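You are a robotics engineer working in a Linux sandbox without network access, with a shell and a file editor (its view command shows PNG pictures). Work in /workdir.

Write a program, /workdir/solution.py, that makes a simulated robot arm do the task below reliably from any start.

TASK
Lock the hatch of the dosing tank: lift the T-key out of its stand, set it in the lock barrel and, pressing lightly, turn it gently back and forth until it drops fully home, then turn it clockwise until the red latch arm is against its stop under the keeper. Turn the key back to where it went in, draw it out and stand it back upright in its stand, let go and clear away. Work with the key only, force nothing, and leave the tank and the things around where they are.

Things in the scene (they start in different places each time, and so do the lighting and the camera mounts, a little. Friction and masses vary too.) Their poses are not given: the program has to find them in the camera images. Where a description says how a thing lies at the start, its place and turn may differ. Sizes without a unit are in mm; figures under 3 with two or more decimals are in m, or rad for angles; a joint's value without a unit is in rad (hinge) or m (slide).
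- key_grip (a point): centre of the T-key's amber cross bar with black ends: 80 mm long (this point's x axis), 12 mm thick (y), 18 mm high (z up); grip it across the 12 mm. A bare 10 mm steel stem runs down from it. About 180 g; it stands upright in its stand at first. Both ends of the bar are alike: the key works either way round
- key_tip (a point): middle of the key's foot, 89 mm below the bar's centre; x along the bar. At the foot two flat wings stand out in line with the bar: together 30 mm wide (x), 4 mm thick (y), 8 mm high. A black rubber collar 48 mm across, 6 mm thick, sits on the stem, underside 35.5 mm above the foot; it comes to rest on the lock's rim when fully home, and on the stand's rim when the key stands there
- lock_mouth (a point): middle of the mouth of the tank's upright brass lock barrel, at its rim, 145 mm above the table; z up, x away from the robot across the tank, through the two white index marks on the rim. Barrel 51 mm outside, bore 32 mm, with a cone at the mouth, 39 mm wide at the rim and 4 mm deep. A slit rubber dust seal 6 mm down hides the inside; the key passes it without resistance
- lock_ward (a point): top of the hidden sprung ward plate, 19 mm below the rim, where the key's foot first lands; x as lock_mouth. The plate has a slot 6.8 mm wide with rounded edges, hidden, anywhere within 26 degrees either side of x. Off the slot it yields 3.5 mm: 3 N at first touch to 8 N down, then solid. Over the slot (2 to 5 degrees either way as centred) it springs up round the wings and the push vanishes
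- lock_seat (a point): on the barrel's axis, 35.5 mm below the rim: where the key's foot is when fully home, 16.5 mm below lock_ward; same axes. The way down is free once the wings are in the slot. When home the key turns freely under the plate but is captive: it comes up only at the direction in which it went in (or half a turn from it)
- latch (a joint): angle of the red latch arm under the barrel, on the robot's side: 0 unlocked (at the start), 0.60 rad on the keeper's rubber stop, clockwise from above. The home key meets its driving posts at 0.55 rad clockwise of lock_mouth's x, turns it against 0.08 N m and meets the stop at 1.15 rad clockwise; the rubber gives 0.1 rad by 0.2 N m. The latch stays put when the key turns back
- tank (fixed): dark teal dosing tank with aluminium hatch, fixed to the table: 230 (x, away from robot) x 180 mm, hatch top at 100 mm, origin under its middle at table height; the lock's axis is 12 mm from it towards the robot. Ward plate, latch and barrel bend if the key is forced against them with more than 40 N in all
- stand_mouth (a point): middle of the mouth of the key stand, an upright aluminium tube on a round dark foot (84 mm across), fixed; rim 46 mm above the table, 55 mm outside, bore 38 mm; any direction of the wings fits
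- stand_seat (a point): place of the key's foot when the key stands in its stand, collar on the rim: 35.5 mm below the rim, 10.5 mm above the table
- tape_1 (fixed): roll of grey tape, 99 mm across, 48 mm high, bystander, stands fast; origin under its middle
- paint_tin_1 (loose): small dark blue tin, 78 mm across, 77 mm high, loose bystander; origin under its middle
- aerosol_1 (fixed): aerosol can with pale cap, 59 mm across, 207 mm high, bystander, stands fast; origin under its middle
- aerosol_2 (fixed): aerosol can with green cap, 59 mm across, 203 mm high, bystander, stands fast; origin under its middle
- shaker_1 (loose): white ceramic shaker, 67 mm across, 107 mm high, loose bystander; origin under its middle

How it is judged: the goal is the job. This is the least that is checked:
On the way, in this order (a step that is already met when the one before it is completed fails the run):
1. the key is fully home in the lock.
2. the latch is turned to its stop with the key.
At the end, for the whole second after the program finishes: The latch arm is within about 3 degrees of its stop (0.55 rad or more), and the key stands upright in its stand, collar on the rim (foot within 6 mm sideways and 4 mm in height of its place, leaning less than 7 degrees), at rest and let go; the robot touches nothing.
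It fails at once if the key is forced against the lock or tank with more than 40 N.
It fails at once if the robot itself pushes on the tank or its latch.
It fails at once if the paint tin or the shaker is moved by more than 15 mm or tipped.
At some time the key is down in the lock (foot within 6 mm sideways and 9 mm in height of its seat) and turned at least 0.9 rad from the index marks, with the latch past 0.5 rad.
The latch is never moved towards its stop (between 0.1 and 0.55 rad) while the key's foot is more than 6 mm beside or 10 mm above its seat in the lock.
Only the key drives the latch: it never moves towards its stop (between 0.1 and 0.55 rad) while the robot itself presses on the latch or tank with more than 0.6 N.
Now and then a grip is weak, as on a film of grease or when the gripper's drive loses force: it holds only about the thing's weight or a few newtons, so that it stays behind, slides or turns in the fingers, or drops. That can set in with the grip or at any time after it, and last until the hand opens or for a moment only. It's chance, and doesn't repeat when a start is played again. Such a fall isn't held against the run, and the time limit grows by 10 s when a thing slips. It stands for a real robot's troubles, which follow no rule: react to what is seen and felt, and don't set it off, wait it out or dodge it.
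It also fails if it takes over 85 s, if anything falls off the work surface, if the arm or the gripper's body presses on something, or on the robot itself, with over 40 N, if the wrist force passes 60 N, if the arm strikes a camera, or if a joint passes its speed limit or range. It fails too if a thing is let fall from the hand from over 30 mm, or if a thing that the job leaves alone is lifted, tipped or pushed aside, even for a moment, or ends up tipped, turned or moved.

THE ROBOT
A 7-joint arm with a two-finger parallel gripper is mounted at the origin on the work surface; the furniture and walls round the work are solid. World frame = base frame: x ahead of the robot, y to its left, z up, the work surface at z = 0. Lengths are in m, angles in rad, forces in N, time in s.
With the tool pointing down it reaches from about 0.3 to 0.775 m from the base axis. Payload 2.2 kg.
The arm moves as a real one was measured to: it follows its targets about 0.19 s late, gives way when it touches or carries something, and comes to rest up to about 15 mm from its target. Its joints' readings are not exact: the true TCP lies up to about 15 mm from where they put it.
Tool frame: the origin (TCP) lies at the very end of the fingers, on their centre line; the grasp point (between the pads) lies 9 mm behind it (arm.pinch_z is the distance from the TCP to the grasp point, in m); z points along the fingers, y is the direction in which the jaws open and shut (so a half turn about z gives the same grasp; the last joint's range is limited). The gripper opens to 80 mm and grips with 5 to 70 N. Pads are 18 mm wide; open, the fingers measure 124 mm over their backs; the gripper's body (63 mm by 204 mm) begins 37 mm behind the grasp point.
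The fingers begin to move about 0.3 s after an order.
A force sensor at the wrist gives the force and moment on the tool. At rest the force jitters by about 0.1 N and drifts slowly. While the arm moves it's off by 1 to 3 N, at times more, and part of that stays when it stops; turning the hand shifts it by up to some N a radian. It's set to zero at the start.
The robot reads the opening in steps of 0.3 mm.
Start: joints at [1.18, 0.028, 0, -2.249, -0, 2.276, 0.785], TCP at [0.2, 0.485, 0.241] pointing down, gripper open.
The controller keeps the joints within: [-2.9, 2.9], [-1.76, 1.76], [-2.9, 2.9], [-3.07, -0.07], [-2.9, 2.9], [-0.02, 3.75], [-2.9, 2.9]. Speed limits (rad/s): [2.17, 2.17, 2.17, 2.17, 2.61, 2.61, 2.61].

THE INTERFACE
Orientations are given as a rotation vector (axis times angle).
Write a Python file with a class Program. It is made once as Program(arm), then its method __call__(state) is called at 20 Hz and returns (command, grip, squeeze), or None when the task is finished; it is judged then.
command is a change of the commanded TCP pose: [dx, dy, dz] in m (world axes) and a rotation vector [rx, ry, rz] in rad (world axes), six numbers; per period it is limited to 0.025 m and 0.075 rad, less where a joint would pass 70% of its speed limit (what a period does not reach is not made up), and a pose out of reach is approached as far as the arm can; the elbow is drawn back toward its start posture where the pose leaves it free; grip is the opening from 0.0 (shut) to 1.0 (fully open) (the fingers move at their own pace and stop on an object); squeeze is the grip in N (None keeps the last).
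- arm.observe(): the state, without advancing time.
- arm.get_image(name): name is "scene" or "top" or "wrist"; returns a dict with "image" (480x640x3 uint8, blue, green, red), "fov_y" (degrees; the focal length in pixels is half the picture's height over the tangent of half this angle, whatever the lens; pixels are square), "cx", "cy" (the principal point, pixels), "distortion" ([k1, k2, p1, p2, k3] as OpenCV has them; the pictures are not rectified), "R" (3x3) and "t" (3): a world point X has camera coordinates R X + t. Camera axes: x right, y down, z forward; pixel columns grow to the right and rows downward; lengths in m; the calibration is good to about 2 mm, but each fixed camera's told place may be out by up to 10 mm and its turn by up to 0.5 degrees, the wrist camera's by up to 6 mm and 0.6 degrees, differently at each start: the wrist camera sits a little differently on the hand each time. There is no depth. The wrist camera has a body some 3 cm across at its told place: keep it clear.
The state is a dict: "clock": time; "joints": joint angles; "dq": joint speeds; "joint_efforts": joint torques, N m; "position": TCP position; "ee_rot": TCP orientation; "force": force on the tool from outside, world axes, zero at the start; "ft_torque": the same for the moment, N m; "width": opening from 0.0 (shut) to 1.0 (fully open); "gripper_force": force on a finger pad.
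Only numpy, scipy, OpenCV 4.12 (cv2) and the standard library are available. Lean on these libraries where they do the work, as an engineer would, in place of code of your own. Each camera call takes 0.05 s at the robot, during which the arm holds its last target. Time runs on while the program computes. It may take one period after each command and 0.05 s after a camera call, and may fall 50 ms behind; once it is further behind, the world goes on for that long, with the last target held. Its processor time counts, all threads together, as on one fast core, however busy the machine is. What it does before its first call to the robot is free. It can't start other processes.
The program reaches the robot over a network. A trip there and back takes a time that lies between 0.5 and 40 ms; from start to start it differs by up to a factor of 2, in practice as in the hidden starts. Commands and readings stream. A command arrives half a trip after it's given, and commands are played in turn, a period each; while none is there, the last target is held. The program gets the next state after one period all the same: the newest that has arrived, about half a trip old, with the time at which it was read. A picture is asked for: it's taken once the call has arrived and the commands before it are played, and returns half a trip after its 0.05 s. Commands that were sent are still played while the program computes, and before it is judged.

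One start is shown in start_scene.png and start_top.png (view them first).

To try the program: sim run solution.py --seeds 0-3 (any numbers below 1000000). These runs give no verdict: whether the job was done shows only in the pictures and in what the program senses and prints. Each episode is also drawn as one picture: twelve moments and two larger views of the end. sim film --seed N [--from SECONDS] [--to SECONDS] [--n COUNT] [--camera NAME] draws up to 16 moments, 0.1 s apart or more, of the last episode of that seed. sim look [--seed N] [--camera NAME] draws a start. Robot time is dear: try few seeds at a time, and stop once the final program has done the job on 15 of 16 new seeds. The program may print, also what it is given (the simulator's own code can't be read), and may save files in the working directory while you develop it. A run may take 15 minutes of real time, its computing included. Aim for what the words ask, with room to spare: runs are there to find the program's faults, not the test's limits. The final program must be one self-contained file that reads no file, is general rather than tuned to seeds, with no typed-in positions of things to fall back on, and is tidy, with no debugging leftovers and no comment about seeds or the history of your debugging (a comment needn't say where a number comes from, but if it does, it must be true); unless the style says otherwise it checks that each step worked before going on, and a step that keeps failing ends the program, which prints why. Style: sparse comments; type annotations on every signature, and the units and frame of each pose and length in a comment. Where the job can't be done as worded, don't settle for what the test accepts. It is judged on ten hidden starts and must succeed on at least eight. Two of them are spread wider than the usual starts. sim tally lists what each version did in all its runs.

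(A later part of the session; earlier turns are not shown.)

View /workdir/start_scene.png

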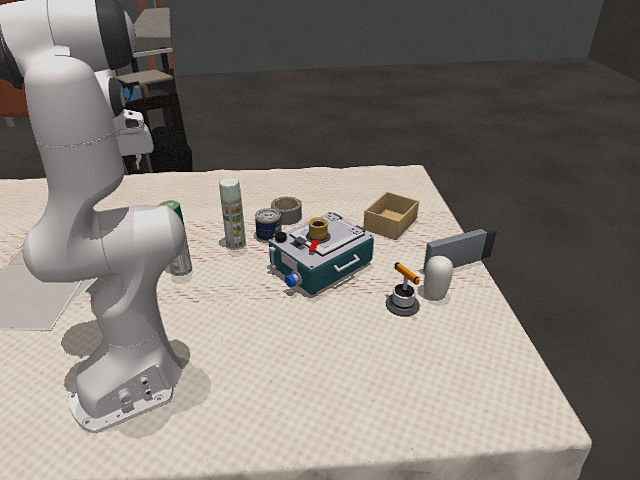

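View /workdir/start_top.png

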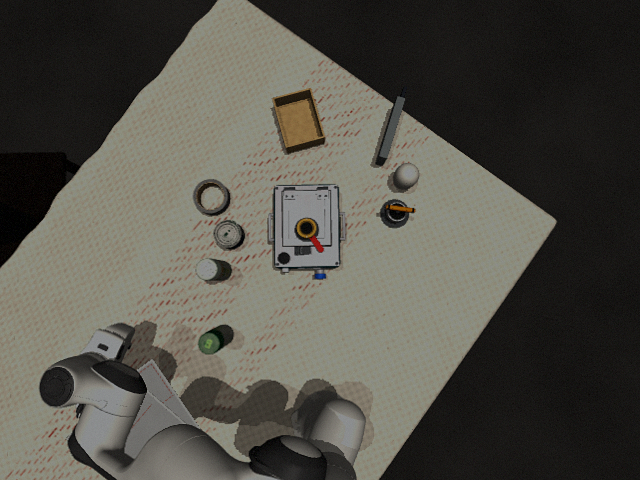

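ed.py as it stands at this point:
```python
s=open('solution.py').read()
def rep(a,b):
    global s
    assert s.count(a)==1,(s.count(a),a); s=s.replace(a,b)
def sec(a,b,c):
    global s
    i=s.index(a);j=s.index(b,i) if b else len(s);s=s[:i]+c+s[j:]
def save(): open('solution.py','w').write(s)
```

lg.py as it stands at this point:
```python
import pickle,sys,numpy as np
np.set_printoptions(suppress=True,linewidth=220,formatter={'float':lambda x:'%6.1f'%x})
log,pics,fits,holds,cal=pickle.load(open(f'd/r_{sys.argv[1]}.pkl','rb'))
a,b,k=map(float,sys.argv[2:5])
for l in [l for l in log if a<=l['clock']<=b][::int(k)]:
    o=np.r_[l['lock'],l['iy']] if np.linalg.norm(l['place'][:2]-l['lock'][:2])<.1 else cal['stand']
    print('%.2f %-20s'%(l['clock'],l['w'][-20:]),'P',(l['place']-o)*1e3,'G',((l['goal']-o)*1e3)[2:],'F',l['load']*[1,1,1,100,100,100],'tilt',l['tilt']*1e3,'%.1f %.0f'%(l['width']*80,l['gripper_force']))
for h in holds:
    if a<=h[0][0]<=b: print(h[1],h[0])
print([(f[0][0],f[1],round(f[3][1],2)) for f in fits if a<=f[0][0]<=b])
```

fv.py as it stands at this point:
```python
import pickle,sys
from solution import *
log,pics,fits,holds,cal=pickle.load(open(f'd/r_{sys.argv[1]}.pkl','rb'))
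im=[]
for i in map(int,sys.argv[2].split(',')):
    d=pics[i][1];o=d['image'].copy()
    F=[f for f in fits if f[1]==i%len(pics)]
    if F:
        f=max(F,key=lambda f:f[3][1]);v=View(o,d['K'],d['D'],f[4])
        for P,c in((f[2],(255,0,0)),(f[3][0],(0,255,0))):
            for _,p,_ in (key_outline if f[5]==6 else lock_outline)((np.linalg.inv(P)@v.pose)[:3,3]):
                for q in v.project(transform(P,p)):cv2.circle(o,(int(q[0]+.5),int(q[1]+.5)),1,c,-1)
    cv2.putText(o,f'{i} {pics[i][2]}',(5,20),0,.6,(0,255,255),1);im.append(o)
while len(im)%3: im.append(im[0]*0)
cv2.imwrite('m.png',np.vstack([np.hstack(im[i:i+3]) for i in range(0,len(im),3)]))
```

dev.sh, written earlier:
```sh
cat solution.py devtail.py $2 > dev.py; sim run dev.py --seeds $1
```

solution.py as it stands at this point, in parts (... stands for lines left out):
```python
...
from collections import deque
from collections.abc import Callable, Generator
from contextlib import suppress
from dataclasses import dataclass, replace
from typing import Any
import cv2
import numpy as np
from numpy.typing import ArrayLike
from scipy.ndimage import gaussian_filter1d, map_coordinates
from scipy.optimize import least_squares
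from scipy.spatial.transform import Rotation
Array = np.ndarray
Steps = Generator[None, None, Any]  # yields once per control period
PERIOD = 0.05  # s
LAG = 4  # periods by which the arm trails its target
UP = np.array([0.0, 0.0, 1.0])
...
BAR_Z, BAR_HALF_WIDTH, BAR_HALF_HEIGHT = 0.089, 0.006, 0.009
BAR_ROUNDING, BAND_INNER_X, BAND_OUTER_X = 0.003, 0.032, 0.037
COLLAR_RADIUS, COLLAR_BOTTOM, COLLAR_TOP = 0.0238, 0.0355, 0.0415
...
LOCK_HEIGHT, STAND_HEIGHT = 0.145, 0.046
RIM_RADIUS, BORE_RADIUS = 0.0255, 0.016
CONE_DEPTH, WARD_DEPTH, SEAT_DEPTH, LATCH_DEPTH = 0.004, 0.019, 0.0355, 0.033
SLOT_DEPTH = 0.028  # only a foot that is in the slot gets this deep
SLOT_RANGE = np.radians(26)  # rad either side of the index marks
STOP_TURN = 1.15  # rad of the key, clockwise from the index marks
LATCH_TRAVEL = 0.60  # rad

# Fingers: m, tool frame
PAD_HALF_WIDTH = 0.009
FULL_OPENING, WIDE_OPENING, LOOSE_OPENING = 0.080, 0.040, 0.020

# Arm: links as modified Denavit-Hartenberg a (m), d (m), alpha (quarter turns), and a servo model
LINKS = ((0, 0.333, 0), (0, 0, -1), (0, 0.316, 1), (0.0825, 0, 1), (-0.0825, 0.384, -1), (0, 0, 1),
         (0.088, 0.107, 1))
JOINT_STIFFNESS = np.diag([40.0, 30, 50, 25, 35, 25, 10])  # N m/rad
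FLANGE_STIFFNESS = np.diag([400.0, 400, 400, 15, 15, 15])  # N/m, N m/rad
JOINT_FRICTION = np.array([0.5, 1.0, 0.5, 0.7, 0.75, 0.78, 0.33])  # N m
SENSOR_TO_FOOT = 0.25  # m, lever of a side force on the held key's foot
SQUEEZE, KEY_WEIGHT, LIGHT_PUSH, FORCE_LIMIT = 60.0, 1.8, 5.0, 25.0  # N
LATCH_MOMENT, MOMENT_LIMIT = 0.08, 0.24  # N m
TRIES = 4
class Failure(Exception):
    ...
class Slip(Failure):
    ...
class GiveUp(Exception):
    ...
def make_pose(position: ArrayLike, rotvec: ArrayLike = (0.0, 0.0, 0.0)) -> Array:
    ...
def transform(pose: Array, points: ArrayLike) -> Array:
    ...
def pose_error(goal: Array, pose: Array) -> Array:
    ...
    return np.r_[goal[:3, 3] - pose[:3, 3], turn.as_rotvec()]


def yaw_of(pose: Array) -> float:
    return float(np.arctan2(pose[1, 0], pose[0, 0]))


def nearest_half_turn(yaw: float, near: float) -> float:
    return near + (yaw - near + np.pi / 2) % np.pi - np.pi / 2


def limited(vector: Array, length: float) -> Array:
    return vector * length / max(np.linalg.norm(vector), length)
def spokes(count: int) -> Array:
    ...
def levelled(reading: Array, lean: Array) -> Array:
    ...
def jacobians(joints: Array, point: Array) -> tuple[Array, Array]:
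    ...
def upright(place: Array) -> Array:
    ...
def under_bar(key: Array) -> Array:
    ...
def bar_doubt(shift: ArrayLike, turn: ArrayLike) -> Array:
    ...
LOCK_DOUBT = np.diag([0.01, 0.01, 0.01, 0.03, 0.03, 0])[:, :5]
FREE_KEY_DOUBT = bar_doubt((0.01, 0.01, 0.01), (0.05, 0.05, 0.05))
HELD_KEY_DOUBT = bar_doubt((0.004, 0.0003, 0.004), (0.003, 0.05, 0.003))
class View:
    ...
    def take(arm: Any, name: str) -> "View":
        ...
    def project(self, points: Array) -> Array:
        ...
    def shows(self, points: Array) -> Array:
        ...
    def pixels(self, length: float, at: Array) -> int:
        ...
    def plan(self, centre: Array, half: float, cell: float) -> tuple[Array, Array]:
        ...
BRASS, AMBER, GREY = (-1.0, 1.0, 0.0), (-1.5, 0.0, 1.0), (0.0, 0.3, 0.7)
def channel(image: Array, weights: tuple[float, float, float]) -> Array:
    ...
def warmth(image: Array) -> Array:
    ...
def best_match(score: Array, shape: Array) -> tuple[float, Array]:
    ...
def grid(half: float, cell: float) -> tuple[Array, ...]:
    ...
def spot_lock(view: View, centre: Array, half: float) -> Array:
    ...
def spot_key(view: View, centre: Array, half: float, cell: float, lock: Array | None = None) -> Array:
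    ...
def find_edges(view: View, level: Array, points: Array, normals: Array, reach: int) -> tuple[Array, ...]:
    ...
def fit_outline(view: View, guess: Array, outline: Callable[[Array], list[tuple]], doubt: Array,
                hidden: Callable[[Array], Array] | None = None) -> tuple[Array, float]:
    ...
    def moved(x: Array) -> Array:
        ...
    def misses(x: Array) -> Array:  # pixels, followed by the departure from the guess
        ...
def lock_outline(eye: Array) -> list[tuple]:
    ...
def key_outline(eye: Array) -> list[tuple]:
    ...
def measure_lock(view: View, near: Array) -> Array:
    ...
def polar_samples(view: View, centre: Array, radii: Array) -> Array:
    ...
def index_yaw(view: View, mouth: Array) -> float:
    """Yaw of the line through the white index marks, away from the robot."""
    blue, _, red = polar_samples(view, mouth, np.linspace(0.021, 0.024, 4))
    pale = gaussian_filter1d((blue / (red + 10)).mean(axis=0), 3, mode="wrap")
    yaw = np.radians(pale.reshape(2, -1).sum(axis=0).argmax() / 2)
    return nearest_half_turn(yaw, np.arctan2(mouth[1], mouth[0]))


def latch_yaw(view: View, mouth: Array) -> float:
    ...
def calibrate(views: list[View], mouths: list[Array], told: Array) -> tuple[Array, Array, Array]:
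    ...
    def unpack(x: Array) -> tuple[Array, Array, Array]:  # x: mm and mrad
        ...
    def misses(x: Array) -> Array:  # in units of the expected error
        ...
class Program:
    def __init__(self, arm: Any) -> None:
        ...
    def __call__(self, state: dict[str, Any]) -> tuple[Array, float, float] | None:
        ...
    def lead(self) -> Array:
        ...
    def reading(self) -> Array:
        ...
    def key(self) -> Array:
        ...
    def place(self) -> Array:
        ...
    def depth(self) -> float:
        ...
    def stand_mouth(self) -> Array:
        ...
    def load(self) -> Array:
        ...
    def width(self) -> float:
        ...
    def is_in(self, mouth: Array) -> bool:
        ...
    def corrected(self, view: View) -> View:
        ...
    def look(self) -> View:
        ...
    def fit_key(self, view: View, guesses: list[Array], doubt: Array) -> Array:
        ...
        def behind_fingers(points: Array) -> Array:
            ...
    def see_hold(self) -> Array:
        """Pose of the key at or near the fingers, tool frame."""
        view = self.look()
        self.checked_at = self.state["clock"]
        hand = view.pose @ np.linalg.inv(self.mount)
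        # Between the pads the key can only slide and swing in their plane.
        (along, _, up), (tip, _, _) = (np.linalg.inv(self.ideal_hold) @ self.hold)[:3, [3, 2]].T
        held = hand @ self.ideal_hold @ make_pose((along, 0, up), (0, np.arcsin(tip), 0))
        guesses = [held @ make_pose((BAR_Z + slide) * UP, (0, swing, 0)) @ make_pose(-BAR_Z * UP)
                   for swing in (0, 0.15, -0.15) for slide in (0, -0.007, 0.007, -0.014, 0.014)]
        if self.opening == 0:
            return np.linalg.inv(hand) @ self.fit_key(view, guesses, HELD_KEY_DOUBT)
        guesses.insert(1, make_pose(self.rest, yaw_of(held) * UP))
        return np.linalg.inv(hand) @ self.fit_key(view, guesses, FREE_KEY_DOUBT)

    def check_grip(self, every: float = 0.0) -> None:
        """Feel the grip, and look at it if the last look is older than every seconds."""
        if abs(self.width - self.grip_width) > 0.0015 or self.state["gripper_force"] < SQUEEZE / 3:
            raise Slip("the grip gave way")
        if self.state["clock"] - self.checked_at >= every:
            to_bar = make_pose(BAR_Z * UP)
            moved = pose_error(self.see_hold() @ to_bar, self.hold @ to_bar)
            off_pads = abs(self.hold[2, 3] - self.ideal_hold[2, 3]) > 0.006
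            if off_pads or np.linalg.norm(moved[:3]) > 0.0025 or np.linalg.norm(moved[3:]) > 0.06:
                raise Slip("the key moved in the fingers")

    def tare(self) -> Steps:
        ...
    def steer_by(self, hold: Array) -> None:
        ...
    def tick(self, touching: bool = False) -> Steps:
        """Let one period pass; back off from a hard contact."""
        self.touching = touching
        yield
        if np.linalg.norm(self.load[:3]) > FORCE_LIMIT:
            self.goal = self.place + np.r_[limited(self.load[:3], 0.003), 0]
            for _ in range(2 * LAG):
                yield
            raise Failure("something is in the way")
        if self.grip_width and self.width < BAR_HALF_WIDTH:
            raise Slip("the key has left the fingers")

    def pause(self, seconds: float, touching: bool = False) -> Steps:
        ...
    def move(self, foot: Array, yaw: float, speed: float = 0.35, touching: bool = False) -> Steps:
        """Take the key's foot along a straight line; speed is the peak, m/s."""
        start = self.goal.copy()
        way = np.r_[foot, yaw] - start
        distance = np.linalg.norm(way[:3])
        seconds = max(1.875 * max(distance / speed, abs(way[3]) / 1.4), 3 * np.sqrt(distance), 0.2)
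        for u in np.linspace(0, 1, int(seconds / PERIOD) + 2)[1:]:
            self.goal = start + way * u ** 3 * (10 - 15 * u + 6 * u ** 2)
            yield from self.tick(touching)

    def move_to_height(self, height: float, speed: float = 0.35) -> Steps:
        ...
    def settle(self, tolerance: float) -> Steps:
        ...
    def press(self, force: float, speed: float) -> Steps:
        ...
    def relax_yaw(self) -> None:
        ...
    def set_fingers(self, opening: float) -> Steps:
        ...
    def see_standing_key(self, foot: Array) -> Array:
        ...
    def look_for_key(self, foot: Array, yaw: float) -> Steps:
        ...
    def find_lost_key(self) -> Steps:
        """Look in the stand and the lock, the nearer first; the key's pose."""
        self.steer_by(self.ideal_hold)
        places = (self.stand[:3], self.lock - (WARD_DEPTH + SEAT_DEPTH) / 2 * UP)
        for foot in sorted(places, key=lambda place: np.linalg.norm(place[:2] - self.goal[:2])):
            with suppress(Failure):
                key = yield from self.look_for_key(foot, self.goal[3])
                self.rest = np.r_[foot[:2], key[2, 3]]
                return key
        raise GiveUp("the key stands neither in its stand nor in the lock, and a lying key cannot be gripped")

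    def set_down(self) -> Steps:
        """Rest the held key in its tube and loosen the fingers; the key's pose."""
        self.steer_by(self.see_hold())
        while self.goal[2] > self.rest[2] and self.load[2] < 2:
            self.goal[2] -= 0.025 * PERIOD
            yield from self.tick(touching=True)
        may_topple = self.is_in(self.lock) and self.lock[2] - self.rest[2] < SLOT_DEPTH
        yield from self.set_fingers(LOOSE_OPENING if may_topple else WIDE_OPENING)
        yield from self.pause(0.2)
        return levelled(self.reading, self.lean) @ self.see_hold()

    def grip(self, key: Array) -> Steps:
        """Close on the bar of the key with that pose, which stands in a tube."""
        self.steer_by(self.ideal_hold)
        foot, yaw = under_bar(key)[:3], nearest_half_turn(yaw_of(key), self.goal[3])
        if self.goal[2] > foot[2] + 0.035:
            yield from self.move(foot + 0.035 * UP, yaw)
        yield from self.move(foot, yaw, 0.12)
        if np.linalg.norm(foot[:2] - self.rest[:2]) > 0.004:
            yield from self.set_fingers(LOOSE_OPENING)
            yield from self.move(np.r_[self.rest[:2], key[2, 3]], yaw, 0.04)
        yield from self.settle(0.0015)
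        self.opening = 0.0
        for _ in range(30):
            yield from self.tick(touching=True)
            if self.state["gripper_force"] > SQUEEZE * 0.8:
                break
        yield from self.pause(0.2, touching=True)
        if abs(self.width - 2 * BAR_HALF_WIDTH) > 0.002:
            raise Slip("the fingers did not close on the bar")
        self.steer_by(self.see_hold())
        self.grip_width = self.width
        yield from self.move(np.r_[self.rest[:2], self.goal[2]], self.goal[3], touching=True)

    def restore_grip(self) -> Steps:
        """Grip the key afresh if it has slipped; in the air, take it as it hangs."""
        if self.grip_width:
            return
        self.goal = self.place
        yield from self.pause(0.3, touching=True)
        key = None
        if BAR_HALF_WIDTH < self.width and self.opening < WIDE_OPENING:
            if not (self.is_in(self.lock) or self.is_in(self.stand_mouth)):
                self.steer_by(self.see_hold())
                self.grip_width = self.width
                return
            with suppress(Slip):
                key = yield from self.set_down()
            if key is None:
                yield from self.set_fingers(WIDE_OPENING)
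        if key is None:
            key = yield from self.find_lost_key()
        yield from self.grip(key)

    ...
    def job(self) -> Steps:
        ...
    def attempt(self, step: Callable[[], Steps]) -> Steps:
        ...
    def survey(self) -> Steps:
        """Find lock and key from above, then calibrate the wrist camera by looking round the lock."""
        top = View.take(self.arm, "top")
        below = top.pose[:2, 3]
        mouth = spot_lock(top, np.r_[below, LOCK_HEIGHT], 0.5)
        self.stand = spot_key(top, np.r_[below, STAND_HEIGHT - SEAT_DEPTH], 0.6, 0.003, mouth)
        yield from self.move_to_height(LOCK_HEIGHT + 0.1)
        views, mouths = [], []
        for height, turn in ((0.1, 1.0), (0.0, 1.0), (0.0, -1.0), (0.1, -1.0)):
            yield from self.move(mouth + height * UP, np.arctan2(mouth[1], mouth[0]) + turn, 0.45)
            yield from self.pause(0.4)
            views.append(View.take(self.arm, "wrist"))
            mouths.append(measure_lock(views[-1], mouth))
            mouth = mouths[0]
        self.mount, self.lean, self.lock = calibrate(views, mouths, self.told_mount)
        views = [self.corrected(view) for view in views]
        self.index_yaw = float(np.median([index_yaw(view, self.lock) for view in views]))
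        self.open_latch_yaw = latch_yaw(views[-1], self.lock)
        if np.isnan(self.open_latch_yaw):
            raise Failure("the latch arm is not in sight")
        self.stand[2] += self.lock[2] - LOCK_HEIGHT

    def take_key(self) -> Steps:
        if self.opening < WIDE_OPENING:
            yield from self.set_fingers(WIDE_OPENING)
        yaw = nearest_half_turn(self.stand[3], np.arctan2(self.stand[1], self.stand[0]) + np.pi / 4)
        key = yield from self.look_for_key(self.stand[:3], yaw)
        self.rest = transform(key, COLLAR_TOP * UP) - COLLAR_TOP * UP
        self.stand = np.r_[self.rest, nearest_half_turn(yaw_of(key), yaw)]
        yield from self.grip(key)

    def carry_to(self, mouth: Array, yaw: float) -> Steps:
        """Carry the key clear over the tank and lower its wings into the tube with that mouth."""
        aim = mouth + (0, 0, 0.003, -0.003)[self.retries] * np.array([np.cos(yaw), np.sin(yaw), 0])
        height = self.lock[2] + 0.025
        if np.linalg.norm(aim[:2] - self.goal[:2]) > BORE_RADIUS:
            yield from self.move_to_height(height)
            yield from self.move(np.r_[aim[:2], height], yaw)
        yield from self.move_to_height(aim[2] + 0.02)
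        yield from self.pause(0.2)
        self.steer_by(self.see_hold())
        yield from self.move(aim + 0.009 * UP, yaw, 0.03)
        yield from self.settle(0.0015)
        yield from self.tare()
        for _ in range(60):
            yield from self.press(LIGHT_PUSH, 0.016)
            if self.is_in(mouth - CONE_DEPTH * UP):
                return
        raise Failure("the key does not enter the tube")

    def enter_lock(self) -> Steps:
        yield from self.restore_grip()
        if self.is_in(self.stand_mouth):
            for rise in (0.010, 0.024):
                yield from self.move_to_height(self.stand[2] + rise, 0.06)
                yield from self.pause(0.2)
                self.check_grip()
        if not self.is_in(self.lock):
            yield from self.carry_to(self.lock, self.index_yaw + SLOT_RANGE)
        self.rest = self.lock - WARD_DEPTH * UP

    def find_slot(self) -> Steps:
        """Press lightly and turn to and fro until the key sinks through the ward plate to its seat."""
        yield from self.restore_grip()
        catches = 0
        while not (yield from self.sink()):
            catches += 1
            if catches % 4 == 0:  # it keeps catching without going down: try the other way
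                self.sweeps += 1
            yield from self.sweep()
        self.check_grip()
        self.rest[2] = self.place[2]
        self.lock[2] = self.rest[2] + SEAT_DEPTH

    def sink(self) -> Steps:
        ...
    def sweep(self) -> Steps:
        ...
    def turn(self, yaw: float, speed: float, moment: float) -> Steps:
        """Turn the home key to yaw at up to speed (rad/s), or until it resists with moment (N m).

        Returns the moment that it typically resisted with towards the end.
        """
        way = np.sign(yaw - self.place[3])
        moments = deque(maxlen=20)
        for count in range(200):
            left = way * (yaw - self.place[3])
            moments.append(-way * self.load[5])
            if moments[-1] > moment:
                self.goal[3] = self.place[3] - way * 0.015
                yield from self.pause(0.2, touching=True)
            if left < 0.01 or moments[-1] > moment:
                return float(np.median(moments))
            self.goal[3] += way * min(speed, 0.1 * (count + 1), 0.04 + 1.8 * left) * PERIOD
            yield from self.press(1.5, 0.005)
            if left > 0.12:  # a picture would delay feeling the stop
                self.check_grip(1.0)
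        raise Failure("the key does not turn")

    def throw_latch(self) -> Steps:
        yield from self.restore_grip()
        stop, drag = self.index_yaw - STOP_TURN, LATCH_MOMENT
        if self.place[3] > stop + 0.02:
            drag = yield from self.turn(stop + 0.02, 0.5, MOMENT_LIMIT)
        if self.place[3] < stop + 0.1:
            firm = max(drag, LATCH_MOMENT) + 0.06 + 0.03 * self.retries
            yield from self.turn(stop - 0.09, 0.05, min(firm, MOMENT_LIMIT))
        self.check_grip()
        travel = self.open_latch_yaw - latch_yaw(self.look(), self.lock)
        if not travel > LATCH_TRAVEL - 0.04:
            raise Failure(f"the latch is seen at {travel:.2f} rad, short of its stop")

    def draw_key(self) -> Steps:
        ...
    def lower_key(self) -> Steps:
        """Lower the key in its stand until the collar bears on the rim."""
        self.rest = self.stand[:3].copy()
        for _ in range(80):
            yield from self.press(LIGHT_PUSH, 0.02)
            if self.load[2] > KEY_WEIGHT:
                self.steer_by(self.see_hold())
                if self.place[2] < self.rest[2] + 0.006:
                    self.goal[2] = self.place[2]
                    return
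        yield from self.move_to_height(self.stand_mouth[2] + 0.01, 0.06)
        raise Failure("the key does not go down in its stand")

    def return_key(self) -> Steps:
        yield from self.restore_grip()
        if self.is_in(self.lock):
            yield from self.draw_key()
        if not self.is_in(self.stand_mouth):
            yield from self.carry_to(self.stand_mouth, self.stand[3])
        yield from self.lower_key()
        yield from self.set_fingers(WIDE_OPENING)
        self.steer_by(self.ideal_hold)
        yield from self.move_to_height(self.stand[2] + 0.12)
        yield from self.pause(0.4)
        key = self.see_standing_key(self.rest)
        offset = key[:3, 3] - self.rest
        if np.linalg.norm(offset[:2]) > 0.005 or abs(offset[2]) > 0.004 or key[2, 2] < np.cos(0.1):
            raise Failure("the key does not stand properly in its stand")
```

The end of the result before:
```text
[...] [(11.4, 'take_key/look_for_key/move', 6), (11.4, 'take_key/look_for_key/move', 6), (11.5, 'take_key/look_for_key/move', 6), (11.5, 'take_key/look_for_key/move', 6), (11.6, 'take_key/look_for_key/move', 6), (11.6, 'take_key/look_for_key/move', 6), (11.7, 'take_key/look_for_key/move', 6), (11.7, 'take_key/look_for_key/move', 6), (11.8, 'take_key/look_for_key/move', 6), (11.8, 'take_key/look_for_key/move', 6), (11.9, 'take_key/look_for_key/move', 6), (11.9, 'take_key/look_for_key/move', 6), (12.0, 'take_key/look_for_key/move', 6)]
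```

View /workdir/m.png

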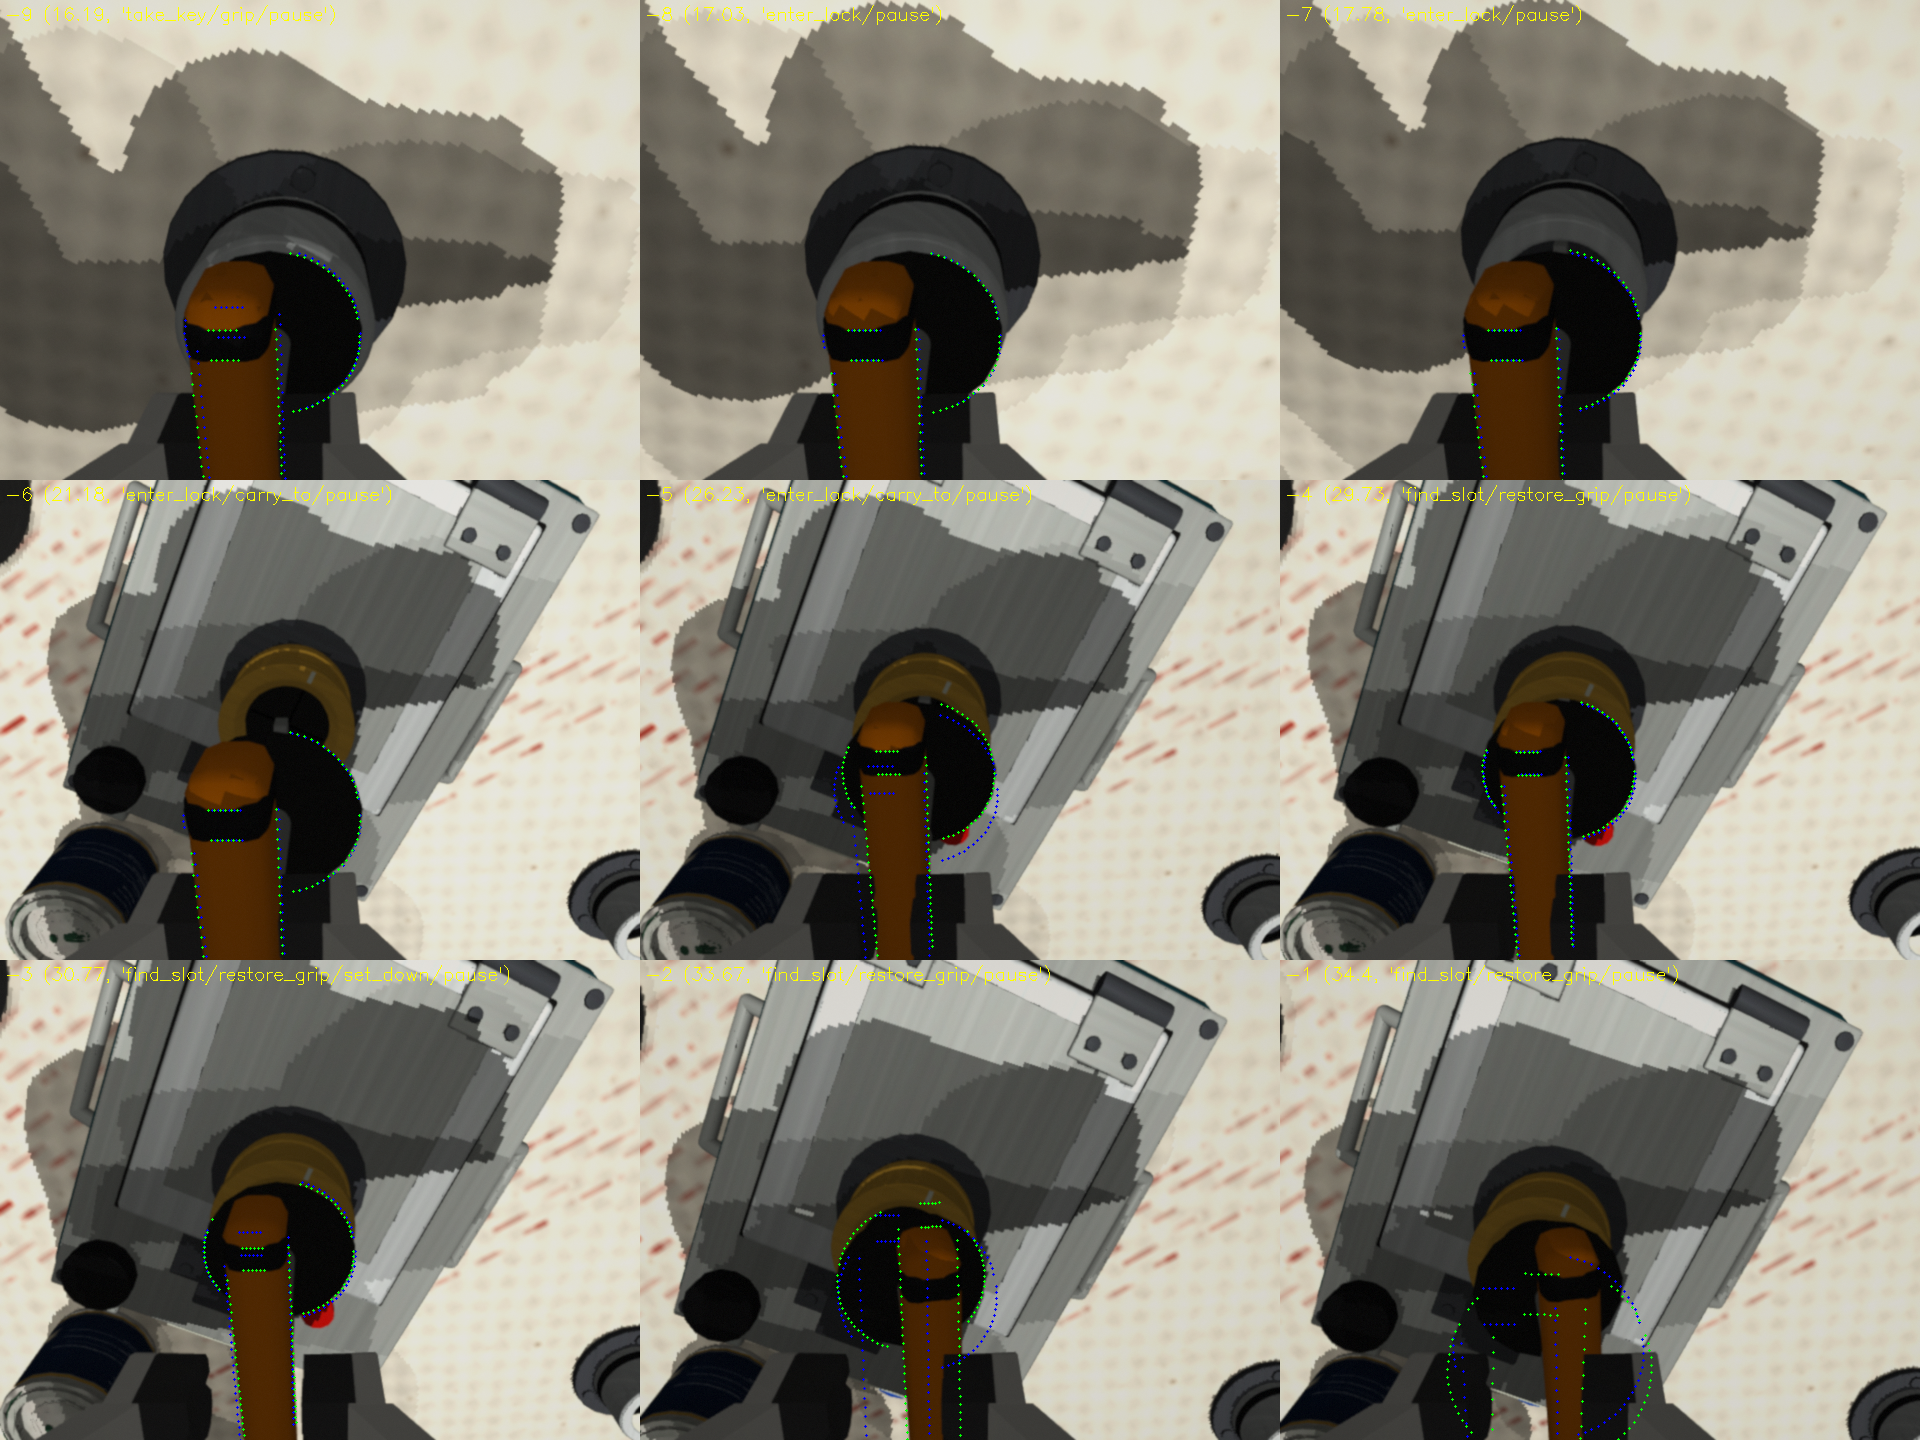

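```bash
cd /workdir; python3 - <<'E'
from ed import *
rep("""        seconds = max(1.875 * max(distance / speed, abs(way[3]) / 1.4),""",
"""        twist = abs(way[3] - azimuth(foot) + azimuth(start))  # of the last joint
        seconds = max(1.875 * max(distance / speed, twist / 1.4),""")
rep("def nearest_half_turn","def azimuth(point: Array) -> float:\n    return float(np.arctan2(point[1], point[0]))\n\n\ndef nearest_half_turn")
rep("nearest_half_turn(yaw, np.arctan2(mouth[1], mouth[0]))","nearest_half_turn(yaw, azimuth(mouth))")
rep("np.arctan2(mouth[1], mouth[0]) + turn","azimuth(mouth) + turn")
rep("np.arctan2(self.stand[1], self.stand[0]) + np.pi / 4","azimuth(self.stand) + SLOT_RANGE")
rep("FULL_OPENING, WIDE_OPENING, LOOSE_OPENING = 0.080, 0.040, 0.020","FULL_OPENING, WIDE_OPENING, LOOSE_OPENING, SLIDING_OPENING = 0.080, 0.040, 0.020, 0.014")
sec("    def set_down","    def grip(",'''    def set_down(self) -> Steps:
        """Rest the held key in its tube and loosen the fingers; the key's pose."""
        while self.goal[2] > self.rest[2] - 0.003 and self.load[2] < KEY_WEIGHT:
            self.goal[2] -= 0.025 * PERIOD
            yield from self.tick(touching=True)
        on_ward = self.is_in(self.lock) and self.depth < SLOT_DEPTH  # where it topples unless fenced in
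        sag = self.hold[2, 3] - self.ideal_hold[2, 3]
        if on_ward and sag > BAR_HALF_HEIGHT:
            self.opening = SLIDING_OPENING
            self.steer_by(make_pose(-sag * UP) @ self.hold)
            yield from self.move_to_height(self.rest[2], 0.05)
        yield from self.set_fingers(LOOSE_OPENING if on_ward else WIDE_OPENING)
        yield from self.pause(0.2)
        return levelled(self.reading, self.lean) @ self.see_hold()

''')
sec("        if BAR_HALF_WIDTH < self.width and","        yield from self.grip(key)",'''        if self.opening == 0 and self.width > BAR_HALF_WIDTH:
            self.steer_by(self.see_hold())
            if not (self.is_in(self.lock) or self.is_in(self.stand_mouth)):
                self.grip_width = self.width
                return
            with suppress(Slip):
                key = yield from self.set_down()
        if key is None:
            key = yield from self.find_lost_key()
''')
rep('''        self.steer_by(self.ideal_hold)
        places =''','''        self.steer_by(self.ideal_hold)
        yield from self.set_fingers(WIDE_OPENING)
        places =''')
rep('''        if self.grip_width and self.width < BAR_HALF_WIDTH:
            raise Slip("the key has left the fingers")''','''        if self.grip_width and abs(self.width - self.grip_width) > 0.0012:
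            raise Slip("the bar has left the pads")''')
rep('''if abs(self.width - self.grip_width) > 0.0015 or self.state["gripper_force"] < SQUEEZE / 3:
            raise Slip("the grip gave way")''','''if self.state["gripper_force"] < SQUEEZE / 3:
            raise Slip("the grip has lost its force")''')
rep("(0, -0.007, 0.007, -0.014, 0.014)]","(0, -0.007, 0.007, -0.014, 0.014, -0.021)]")
rep('''        if self.opening == 0:
            return np.linalg.inv(hand) @ self.fit_key(view, guesses, HELD_KEY_DOUBT)
        guesses.insert(1, make_pose(self.rest, yaw_of(held) * UP))
        return np.linalg.inv(hand) @ self.fit_key(view, guesses, FREE_KEY_DOUBT)''','''        if self.width < 2 * BAR_HALF_WIDTH:
            with suppress(Slip):
                return np.linalg.inv(hand) @ self.fit_key(view, guesses, HELD_KEY_DOUBT)
        loose = [base @ make_pose(0, (lean, 0, twist))
                 for lean, twist in ((0, 0), (0.06, 0), (-0.06, 0), (0, 0.15), (0, -0.15))
                 for base in (held, make_pose(self.rest, yaw_of(held) * UP))]
        return np.linalg.inv(hand) @ self.fit_key(view, loose + guesses, FREE_KEY_DOUBT)''')
rep('''    def carry_to(self, mouth: Array, yaw: float) -> Steps:
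        """Carry the key clear over the tank and lower its wings into the tube with that mouth."""''','''    def carry_to(self, mouth: Array, depth: float, yaw: float) -> Steps:
        """Carry the key clear over the tank and lower its wings into a tube that is open to depth."""''')
rep("        yield from self.move_to_height(aim[2] + 0.02)\n","        self.rest = mouth - depth * UP\n        yield from self.move_to_height(aim[2] + 0.02)\n")
rep("self.carry_to(self.lock, self.index_yaw + SLOT_RANGE)\n        self.rest = self.lock - WARD_DEPTH * UP\n","self.carry_to(self.lock, WARD_DEPTH, self.index_yaw + SLOT_RANGE)\n")
rep("self.carry_to(self.stand_mouth, self","self.carry_to(self.stand_mouth, SEAT_DEPTH, self")
rep("        self.rest = self.stand[:3].copy()\n","")
rep("                self.goal[3] = self.place[3] - way * 0.015\n","                self.goal[3] -= way * (max(way * (self.goal[3] - self.place[3]), 0.015) + 0.015)\n")
sec("        if self.place[3] > stop + 0.02:","        self.check_grip()\n        travel",'''        if self.place[3] > stop + 0.02:
            drag = yield from self.turn(stop, 0.5, MOMENT_LIMIT)
        if self.place[3] < stop + 0.02:
            firm = max(drag, LATCH_MOMENT) + 0.05 + 0.03 * self.retries
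            yield from self.turn(stop - 0.09, 0.04, min(firm, MOMENT_LIMIT))
''')
rep("0.04 + 1.8 * left","0.02 + 1.6 * left")
rep("0.05 + 0.03 * self.retries","0.05 + 0.015 * self.retries")
save()
E
(cat inj.py; echo "PLAN=[(lambda s,w:w=='enter_lock/carry_to/pause',0,.5)]") > i3.py
sh dev.sh 7 i2.py; sh dev.sh 8 i3.py
```

```text
seed 7: ran (28.21 s, 1.14 s of it while the program computed)
  peaks (forces smoothed over 0.04 s; joint_speed as a share of its limit): {'wrist_N': 2.94, 'joint_speed': 0.53}
  printed:
       latch 3.683
       INJECT 25.1 enter_lock/carry_to 0.3
    25.6 s, enter_lock: the bar has left the pads
    Traceback (most recent call last):
      File "/workdir/dev.py", line 932, in __call__
        try: r=super().__call__(st)
               ~~~~~~~~~~~~~~~~^^^^
      File "/workdir/dev.py", line 401, in __call__
        next(self.steps)
        ~~~~^^^^^^^^^^^^
      File "/workdir/dev.py", line 700, in job
        yield from self.attempt(step)
      File "/workdir/dev.py", line 711, in attempt
        yield from step()
      File "/workdir/dev.py", line 771, in enter_lock
        yield from self.restore_grip()
      File "/workdir/dev.py", line 684, in restore_grip
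        self.steer_by(self.see_hold())
                      ~~~~~~~~~~~~~^^
      File "/workdir/dev.py", line 929, in see_hold
        h=super().see_hold();s.holds.append((CUR[0],pose_error(h@make_pose(BAR_Z*UP),s.ideal_hold@make_pose(BAR_Z*UP))*1e3));return h
      File "/workdir/dev.py", line 512, in see_hold
        return np.linalg.inv(hand) @ self.fit_key(view, loose + guesses, FREE_KEY_DOUBT)
                                     ~~~~~~~~~~~~^^^^^^^^^^^^^^^^^^^^^^^^^^^^^^^^^^^^^^^
      File "/workdir/dev.py", line 491, in fit_key
        pose, agreement = fit_outline(view, guess, key_outline, doubt, behind_fingers)
                          ~~~~~~~~~~~^^^^^^^^^^^^^^^^^^^^^^^^^^^^^^^^^^^^^^^^^^^^^^^^^
      File "/workdir/dev.py", line 917, in fit_outline
        r=_fit(*a); FITS.append((CUR[0],len(PICS)-1,a[1],r,a[0].pose,a[3].shape[1])); return r
      File "/workdir/dev.py", line 274, in fit_outline
        seen = view.shows(world) if hidden is None else view.shows(world) & ~hidden(world)
                                                        ~~~~~~~~~~^^^^^^^
      File "/workdir/dev.py", line 168, in shows
        pixels = self.project(points)
      File "/workdir/dev.py", line 165, in project
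        return cv2.projectPoints(local, np.zeros(3), np.zeros(3), self.matrix, self.distortion)[0][:, 0]
               ~~~~~~~~~~~~~~~~~~~~~~~~~~~~~~~~~~~~~~~~~~~~~~~~~~~~~~~~~~~~~~~~~~~~~~~~~~~~~~~~~~~^^^^^^
    TypeError: 'NoneType' object is not subscriptable
    
    d/r_8546.pkl mount [ 0.3  1.9  4.4  3.1  2.8 -0.2] lean [0.041 0.004] lock [0.57  0.041 0.144] iy -0.10 stand [ 0.457 -0.254  0.006  0.571]
       {'survey': 0.1, 'take_key': 10.1, 'enter_lock': 17.5, '': 25.9}
seed 7 drawn, picture: /workdir/pics/film_12_7.png
1 run
seed 8: ran (32.5 s, 0.82 s of it while the program computed)
  peaks (forces smoothed over 0.04 s; joint_speed as a share of its limit): {'wrist_N': 2.69, 'joint_speed': 0.53}
  printed:
       latch 3.901
       INJECT 23.4 enter_lock/carry_to/pause 0.5
    23.8 s, enter_lock: the bar has left the pads
    24.1 s, enter_lock: the key is not seen where it should be
    Gave up: the key stands neither in its stand nor in the lock, and a lying key cannot be gripped.
    d/r_4738.pkl mount [ 1.7  2.3  4.8  4.4  0.1 -0.2] lean [0.044 0.002] lock [ 0.601 -0.004  0.144] iy 0.11 stand [ 0.425 -0.371  0.005  0.879]
       {'survey': 0.1, 'take_key': 10.3, 'enter_lock': 18.4, '': 31.1}
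seed 8 drawn, picture: /workdir/pics/film_13_8.png
1 run
```

```bash
cd /workdir; python3 lg.py 8546 17 26 5 | cut -c1-170; python3 fv.py 8546 -3,-2,-1; cp m.png m1.png; python3 fv.py 4738 -3,-2,-1; python3 -c "
import cv2,numpy as np
f=cv2.imread('pics/film_13_8.png')[675:];g=cv2.imread('pics/film_12_7.png')[675:]
cv2.imwrite('m.png',np.vstack([cv2.imread('m1.png'),cv2.imread('m.png'),cv2.resize(np.hstack([g,f]),(1920,360))]))"
```

View /workdir/m.png

```text
17.03 take_key/grip/pause  P [  -1.4   -1.7    0.6   -8.3] G [  -0.1    0.0] F [   0.3   -0.3   -0.1    0.5   -8.5    0.2] tilt [  -5.1   -8.1] 11.3 60
17.38 take_key/grip/move   P [   1.1    0.5    1.6   -6.0] G [   0.8   -0.1] F [   0.3   -0.6   -0.8    4.8  -19.5    1.4] tilt [ -40.8  -30.0] 11.3 60
17.62 /move_to_height/move P [  -0.9   -0.0    2.9   -6.7] G [   8.1   -0.1] F [   0.4   -0.2   -1.7    6.4   -6.2    0.4] tilt [ -10.8  -17.6] 11.3 60
17.88 enter_lock/pause     P [   0.3   -1.0    5.6   -6.4] G [  10.0   -0.1] F [  -0.2   -0.3   -2.4    5.6   -5.0    0.7] tilt [  -7.0  -13.8] 11.3 60
18.23 /move_to_height/move P [   0.1   -1.3   11.2   -6.9] G [  15.6   -0.1] F [  -0.1   -0.3   -1.6    6.1   -6.5   -0.1] tilt [  -4.8  -12.8] 11.3 60
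18.48 /move_to_height/move P [  -0.3   -1.3   14.1   -6.8] G [  24.0   -0.1] F [  -0.4   -0.3   -2.3    6.9   -6.1    0.1] tilt [  -3.0  -12.6] 11.3 60
18.73 /move_to_height/move P [  -0.2   -1.5   24.7   -7.1] G [  24.1   -0.1] F [  -0.0   -0.4   -1.5    6.6   -7.1    0.4] tilt [  -3.6  -11.8] 11.3 60
19.07 /move_to_height/move P [  -1.9   -0.8   26.7   -7.5] G [  40.1   -0.1] F [   0.2   -0.6   -2.2    3.8   -8.5    0.1] tilt [  -3.0  -10.7] 11.3 60
19.32 /move_to_height/move P [  -1.7   -0.4   35.4   -8.0] G [  88.1   -0.1] F [  -0.0   -0.7   -3.2    6.9   -6.4   -0.2] tilt [  -0.5  -12.1] 11.3 60
19.57 /move_to_height/move P [   0.8   -0.8   78.4  -11.8] G [ 139.9   -0.1] F [   0.1   -0.1   -2.4    5.6   -8.2    0.3] tilt [   4.0  -14.5] 11.3 60
19.82 /move_to_height/move P [   1.9   -0.2  136.6  -16.4] G [ 162.7   -0.1] F [   0.0   -0.3   -0.8    3.4   -6.0   -0.3] tilt [  -1.8  -12.3] 11.3 60
20.07 r_lock/carry_to/move P [   0.5    1.9  166.6  -13.2] G [ 163.5   -1.4] F [   0.2   -0.0   -1.2    8.4   -3.6   -0.4] tilt [ -10.4   -9.4] 11.3 60
20.32 r_lock/carry_to/move P [   0.2    3.2  166.4  -12.8] G [ 163.5  -19.4] F [  -0.3   -0.4   -2.0   -1.0   -2.8   -0.7] tilt [  -7.7  -10.7] 11.3 60
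20.57 r_lock/carry_to/move P [   7.9   21.5  163.9  -27.6] G [ 163.5  -62.7] F [  -0.8   -2.0   -2.1   -7.5    0.0    0.7] tilt [  -4.0  -11.6] 11.3 60
20.82 r_lock/carry_to/move P [  30.3   77.1  163.1  -62.8] G [ 163.5 -121.0] F [   0.5   -1.0   -1.0   -3.2   -7.2    0.3] tilt [  -1.0   -9.0] 11.3 60
21.07 r_lock/carry_to/move P [  56.7  157.3  164.9 -113.1] G [ 163.5 -175.4] F [   0.7   -0.7   -2.2    8.6   -4.9    0.1] tilt [  -0.7   -3.4] 11.3 60
21.32 r_lock/carry_to/move P [ -29.3  -62.7   27.6  504.3] G [  25.0  462.8] F [   0.3    0.2   -2.1   15.2   -8.3   -0.8] tilt [  -2.1   -4.7] 11.3 60
21.57 r_lock/carry_to/move P [ -10.5  -13.7   26.3  464.7] G [  25.0  453.8] F [   0.2    0.7   -2.5   17.8   -9.2   -0.4] tilt [  -1.1  -10.2] 11.3 60
21.82 /move_to_height/move P [  -2.3    1.0   24.5  449.1] G [  20.3  453.8] F [   0.3   -0.2   -2.1   10.8   -8.8   -0.6] tilt [  -0.5  -12.2] 11.3 60
22.07 _lock/carry_to/pause P [  -1.9   -2.3   21.6  442.3] G [  20.0  453.8] F [   0.0   -0.9   -2.0    2.3   -7.5   -0.0] tilt [   3.7  -10.1] 11.3 60
22.42 r_lock/carry_to/move P [  -0.6   -1.6   18.7  443.6] G [  17.0  453.7] F [   0.3   -0.3   -1.8    6.0   -7.8   -0.8] tilt [   3.0   -9.5] 11.3 60
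22.67 r_lock/carry_to/move P [  -0.3   -1.8   17.0  443.8] G [  10.5  453.8] F [   0.1   -0.3   -1.8    6.4   -7.1   -0.5] tilt [   3.8   -7.9] 11.3 60
22.92 lock/carry_to/settle P [   1.6   -1.7   11.2  444.0] G [   9.0  453.8] F [   0.1   -0.4   -1.7    5.5   -7.8   -0.3] tilt [   0.5   -7.9] 11.3 60
23.17 lock/carry_to/settle P [   1.7   -1.7    7.7  444.7] G [   9.0  453.8] F [  -0.2   -0.4   -1.7    7.1   -5.5   -0.1] tilt [  -2.0   -7.0] 11.3 60
23.42 lock/carry_to/settle P [   1.5   -1.7    7.7  445.4] G [   9.0  453.8] F [   0.1   -0.3   -2.0    7.3   -7.0   -0.3] tilt [  -1.8   -5.0] 11.3 60
23.67 lock/carry_to/settle P [   0.7   -2.0    8.4  445.6] G [   9.0  453.8] F [   0.0   -0.7   -1.9    5.8   -5.3   -0.1] tilt [  -1.9   -3.0] 11.3 60
23.92 lock/carry_to/settle P [  -0.4   -2.4    9.1  445.7] G [   9.0  453.8] F [  -0.1   -0.5   -2.1    7.5   -6.2    0.2] tilt [   1.1   -1.0] 11.3 60
24.17 lock/carry_to/settle P [  -0.5   -2.7    9.0  446.2] G [   9.0  453.8] F [  -0.0   -0.6   -1.9    7.0   -8.3    0.1] tilt [   1.4    0.4] 11.3 60
24.42 lock/carry_to/settle P [  -0.5   -2.9    9.0  448.9] G [   9.0  453.8] F [   0.1   -0.3   -2.0    7.7   -8.0   -0.4] tilt [   1.4    1.4] 11.3 60
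24.67 lock/carry_to/settle P [  -0.6   -2.5    8.9  448.1] G [   9.0  453.8] F [  -0.2   -0.5   -2.0    6.6   -6.5   -0.4] tilt [   1.7   -0.0] 11.3 60
24.92 r_lock/carry_to/tare P [  -0.6   -2.3    8.9  447.0] G [   9.0  453.8] F [   0.1   -0.5   -1.8    6.3   -7.2   -0.7] tilt [   1.7   -0.4] 11.3 60
25.17 enter_lock/carry_to  P [  -0.2   -2.5    9.0  451.3] G [   7.4  453.8] F [  -0.1    0.1    0.1    0.0    0.5   -0.6] tilt [   0.5    0.5] 11.3 60
25.42 enter_lock/carry_to  P [   0.3   -2.6    8.5  451.4] G [   3.4  453.8] F [   0.1   -0.0    0.2    0.7    1.1    0.3] tilt [  -1.9    1.2] 11.3 60
25.67 k/restore_grip/pause P [   0.4   -1.9    7.1  450.1] G [   7.4  451.6] F [  -0.1    0.0    2.5   -2.3    1.9    0.7] tilt [  -2.1   -0.8] 12.6 0
[  -0.3   -0.6   -0.8   -0.2   43.4    0.1] (17.08, 'take_key/grip/pause')
[  -0.5   -0.6   -0.5   -0.4   42.7    0.1] (17.93, 'enter_lock/pause')
[  -0.3   -0.6   -0.6    0.4   45.1    0.4] (18.68, 'enter_lock/pause')
[  -0.4   -0.6   -0.4   -0.1   46.6    0.2] (22.07, 'enter_lock/carry_to/pause')
[(17.08, 7, 0.92), (17.93, 8, 0.87), (18.68, 9, 0.86), (22.07, 10, 0.92), (25.82, 11, 0.0), (25.82, 11, 0.0), (25.82, 11, 0.0), (25.82, 11, 0.2), (25.82, 11, 0.09), (25.8
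```

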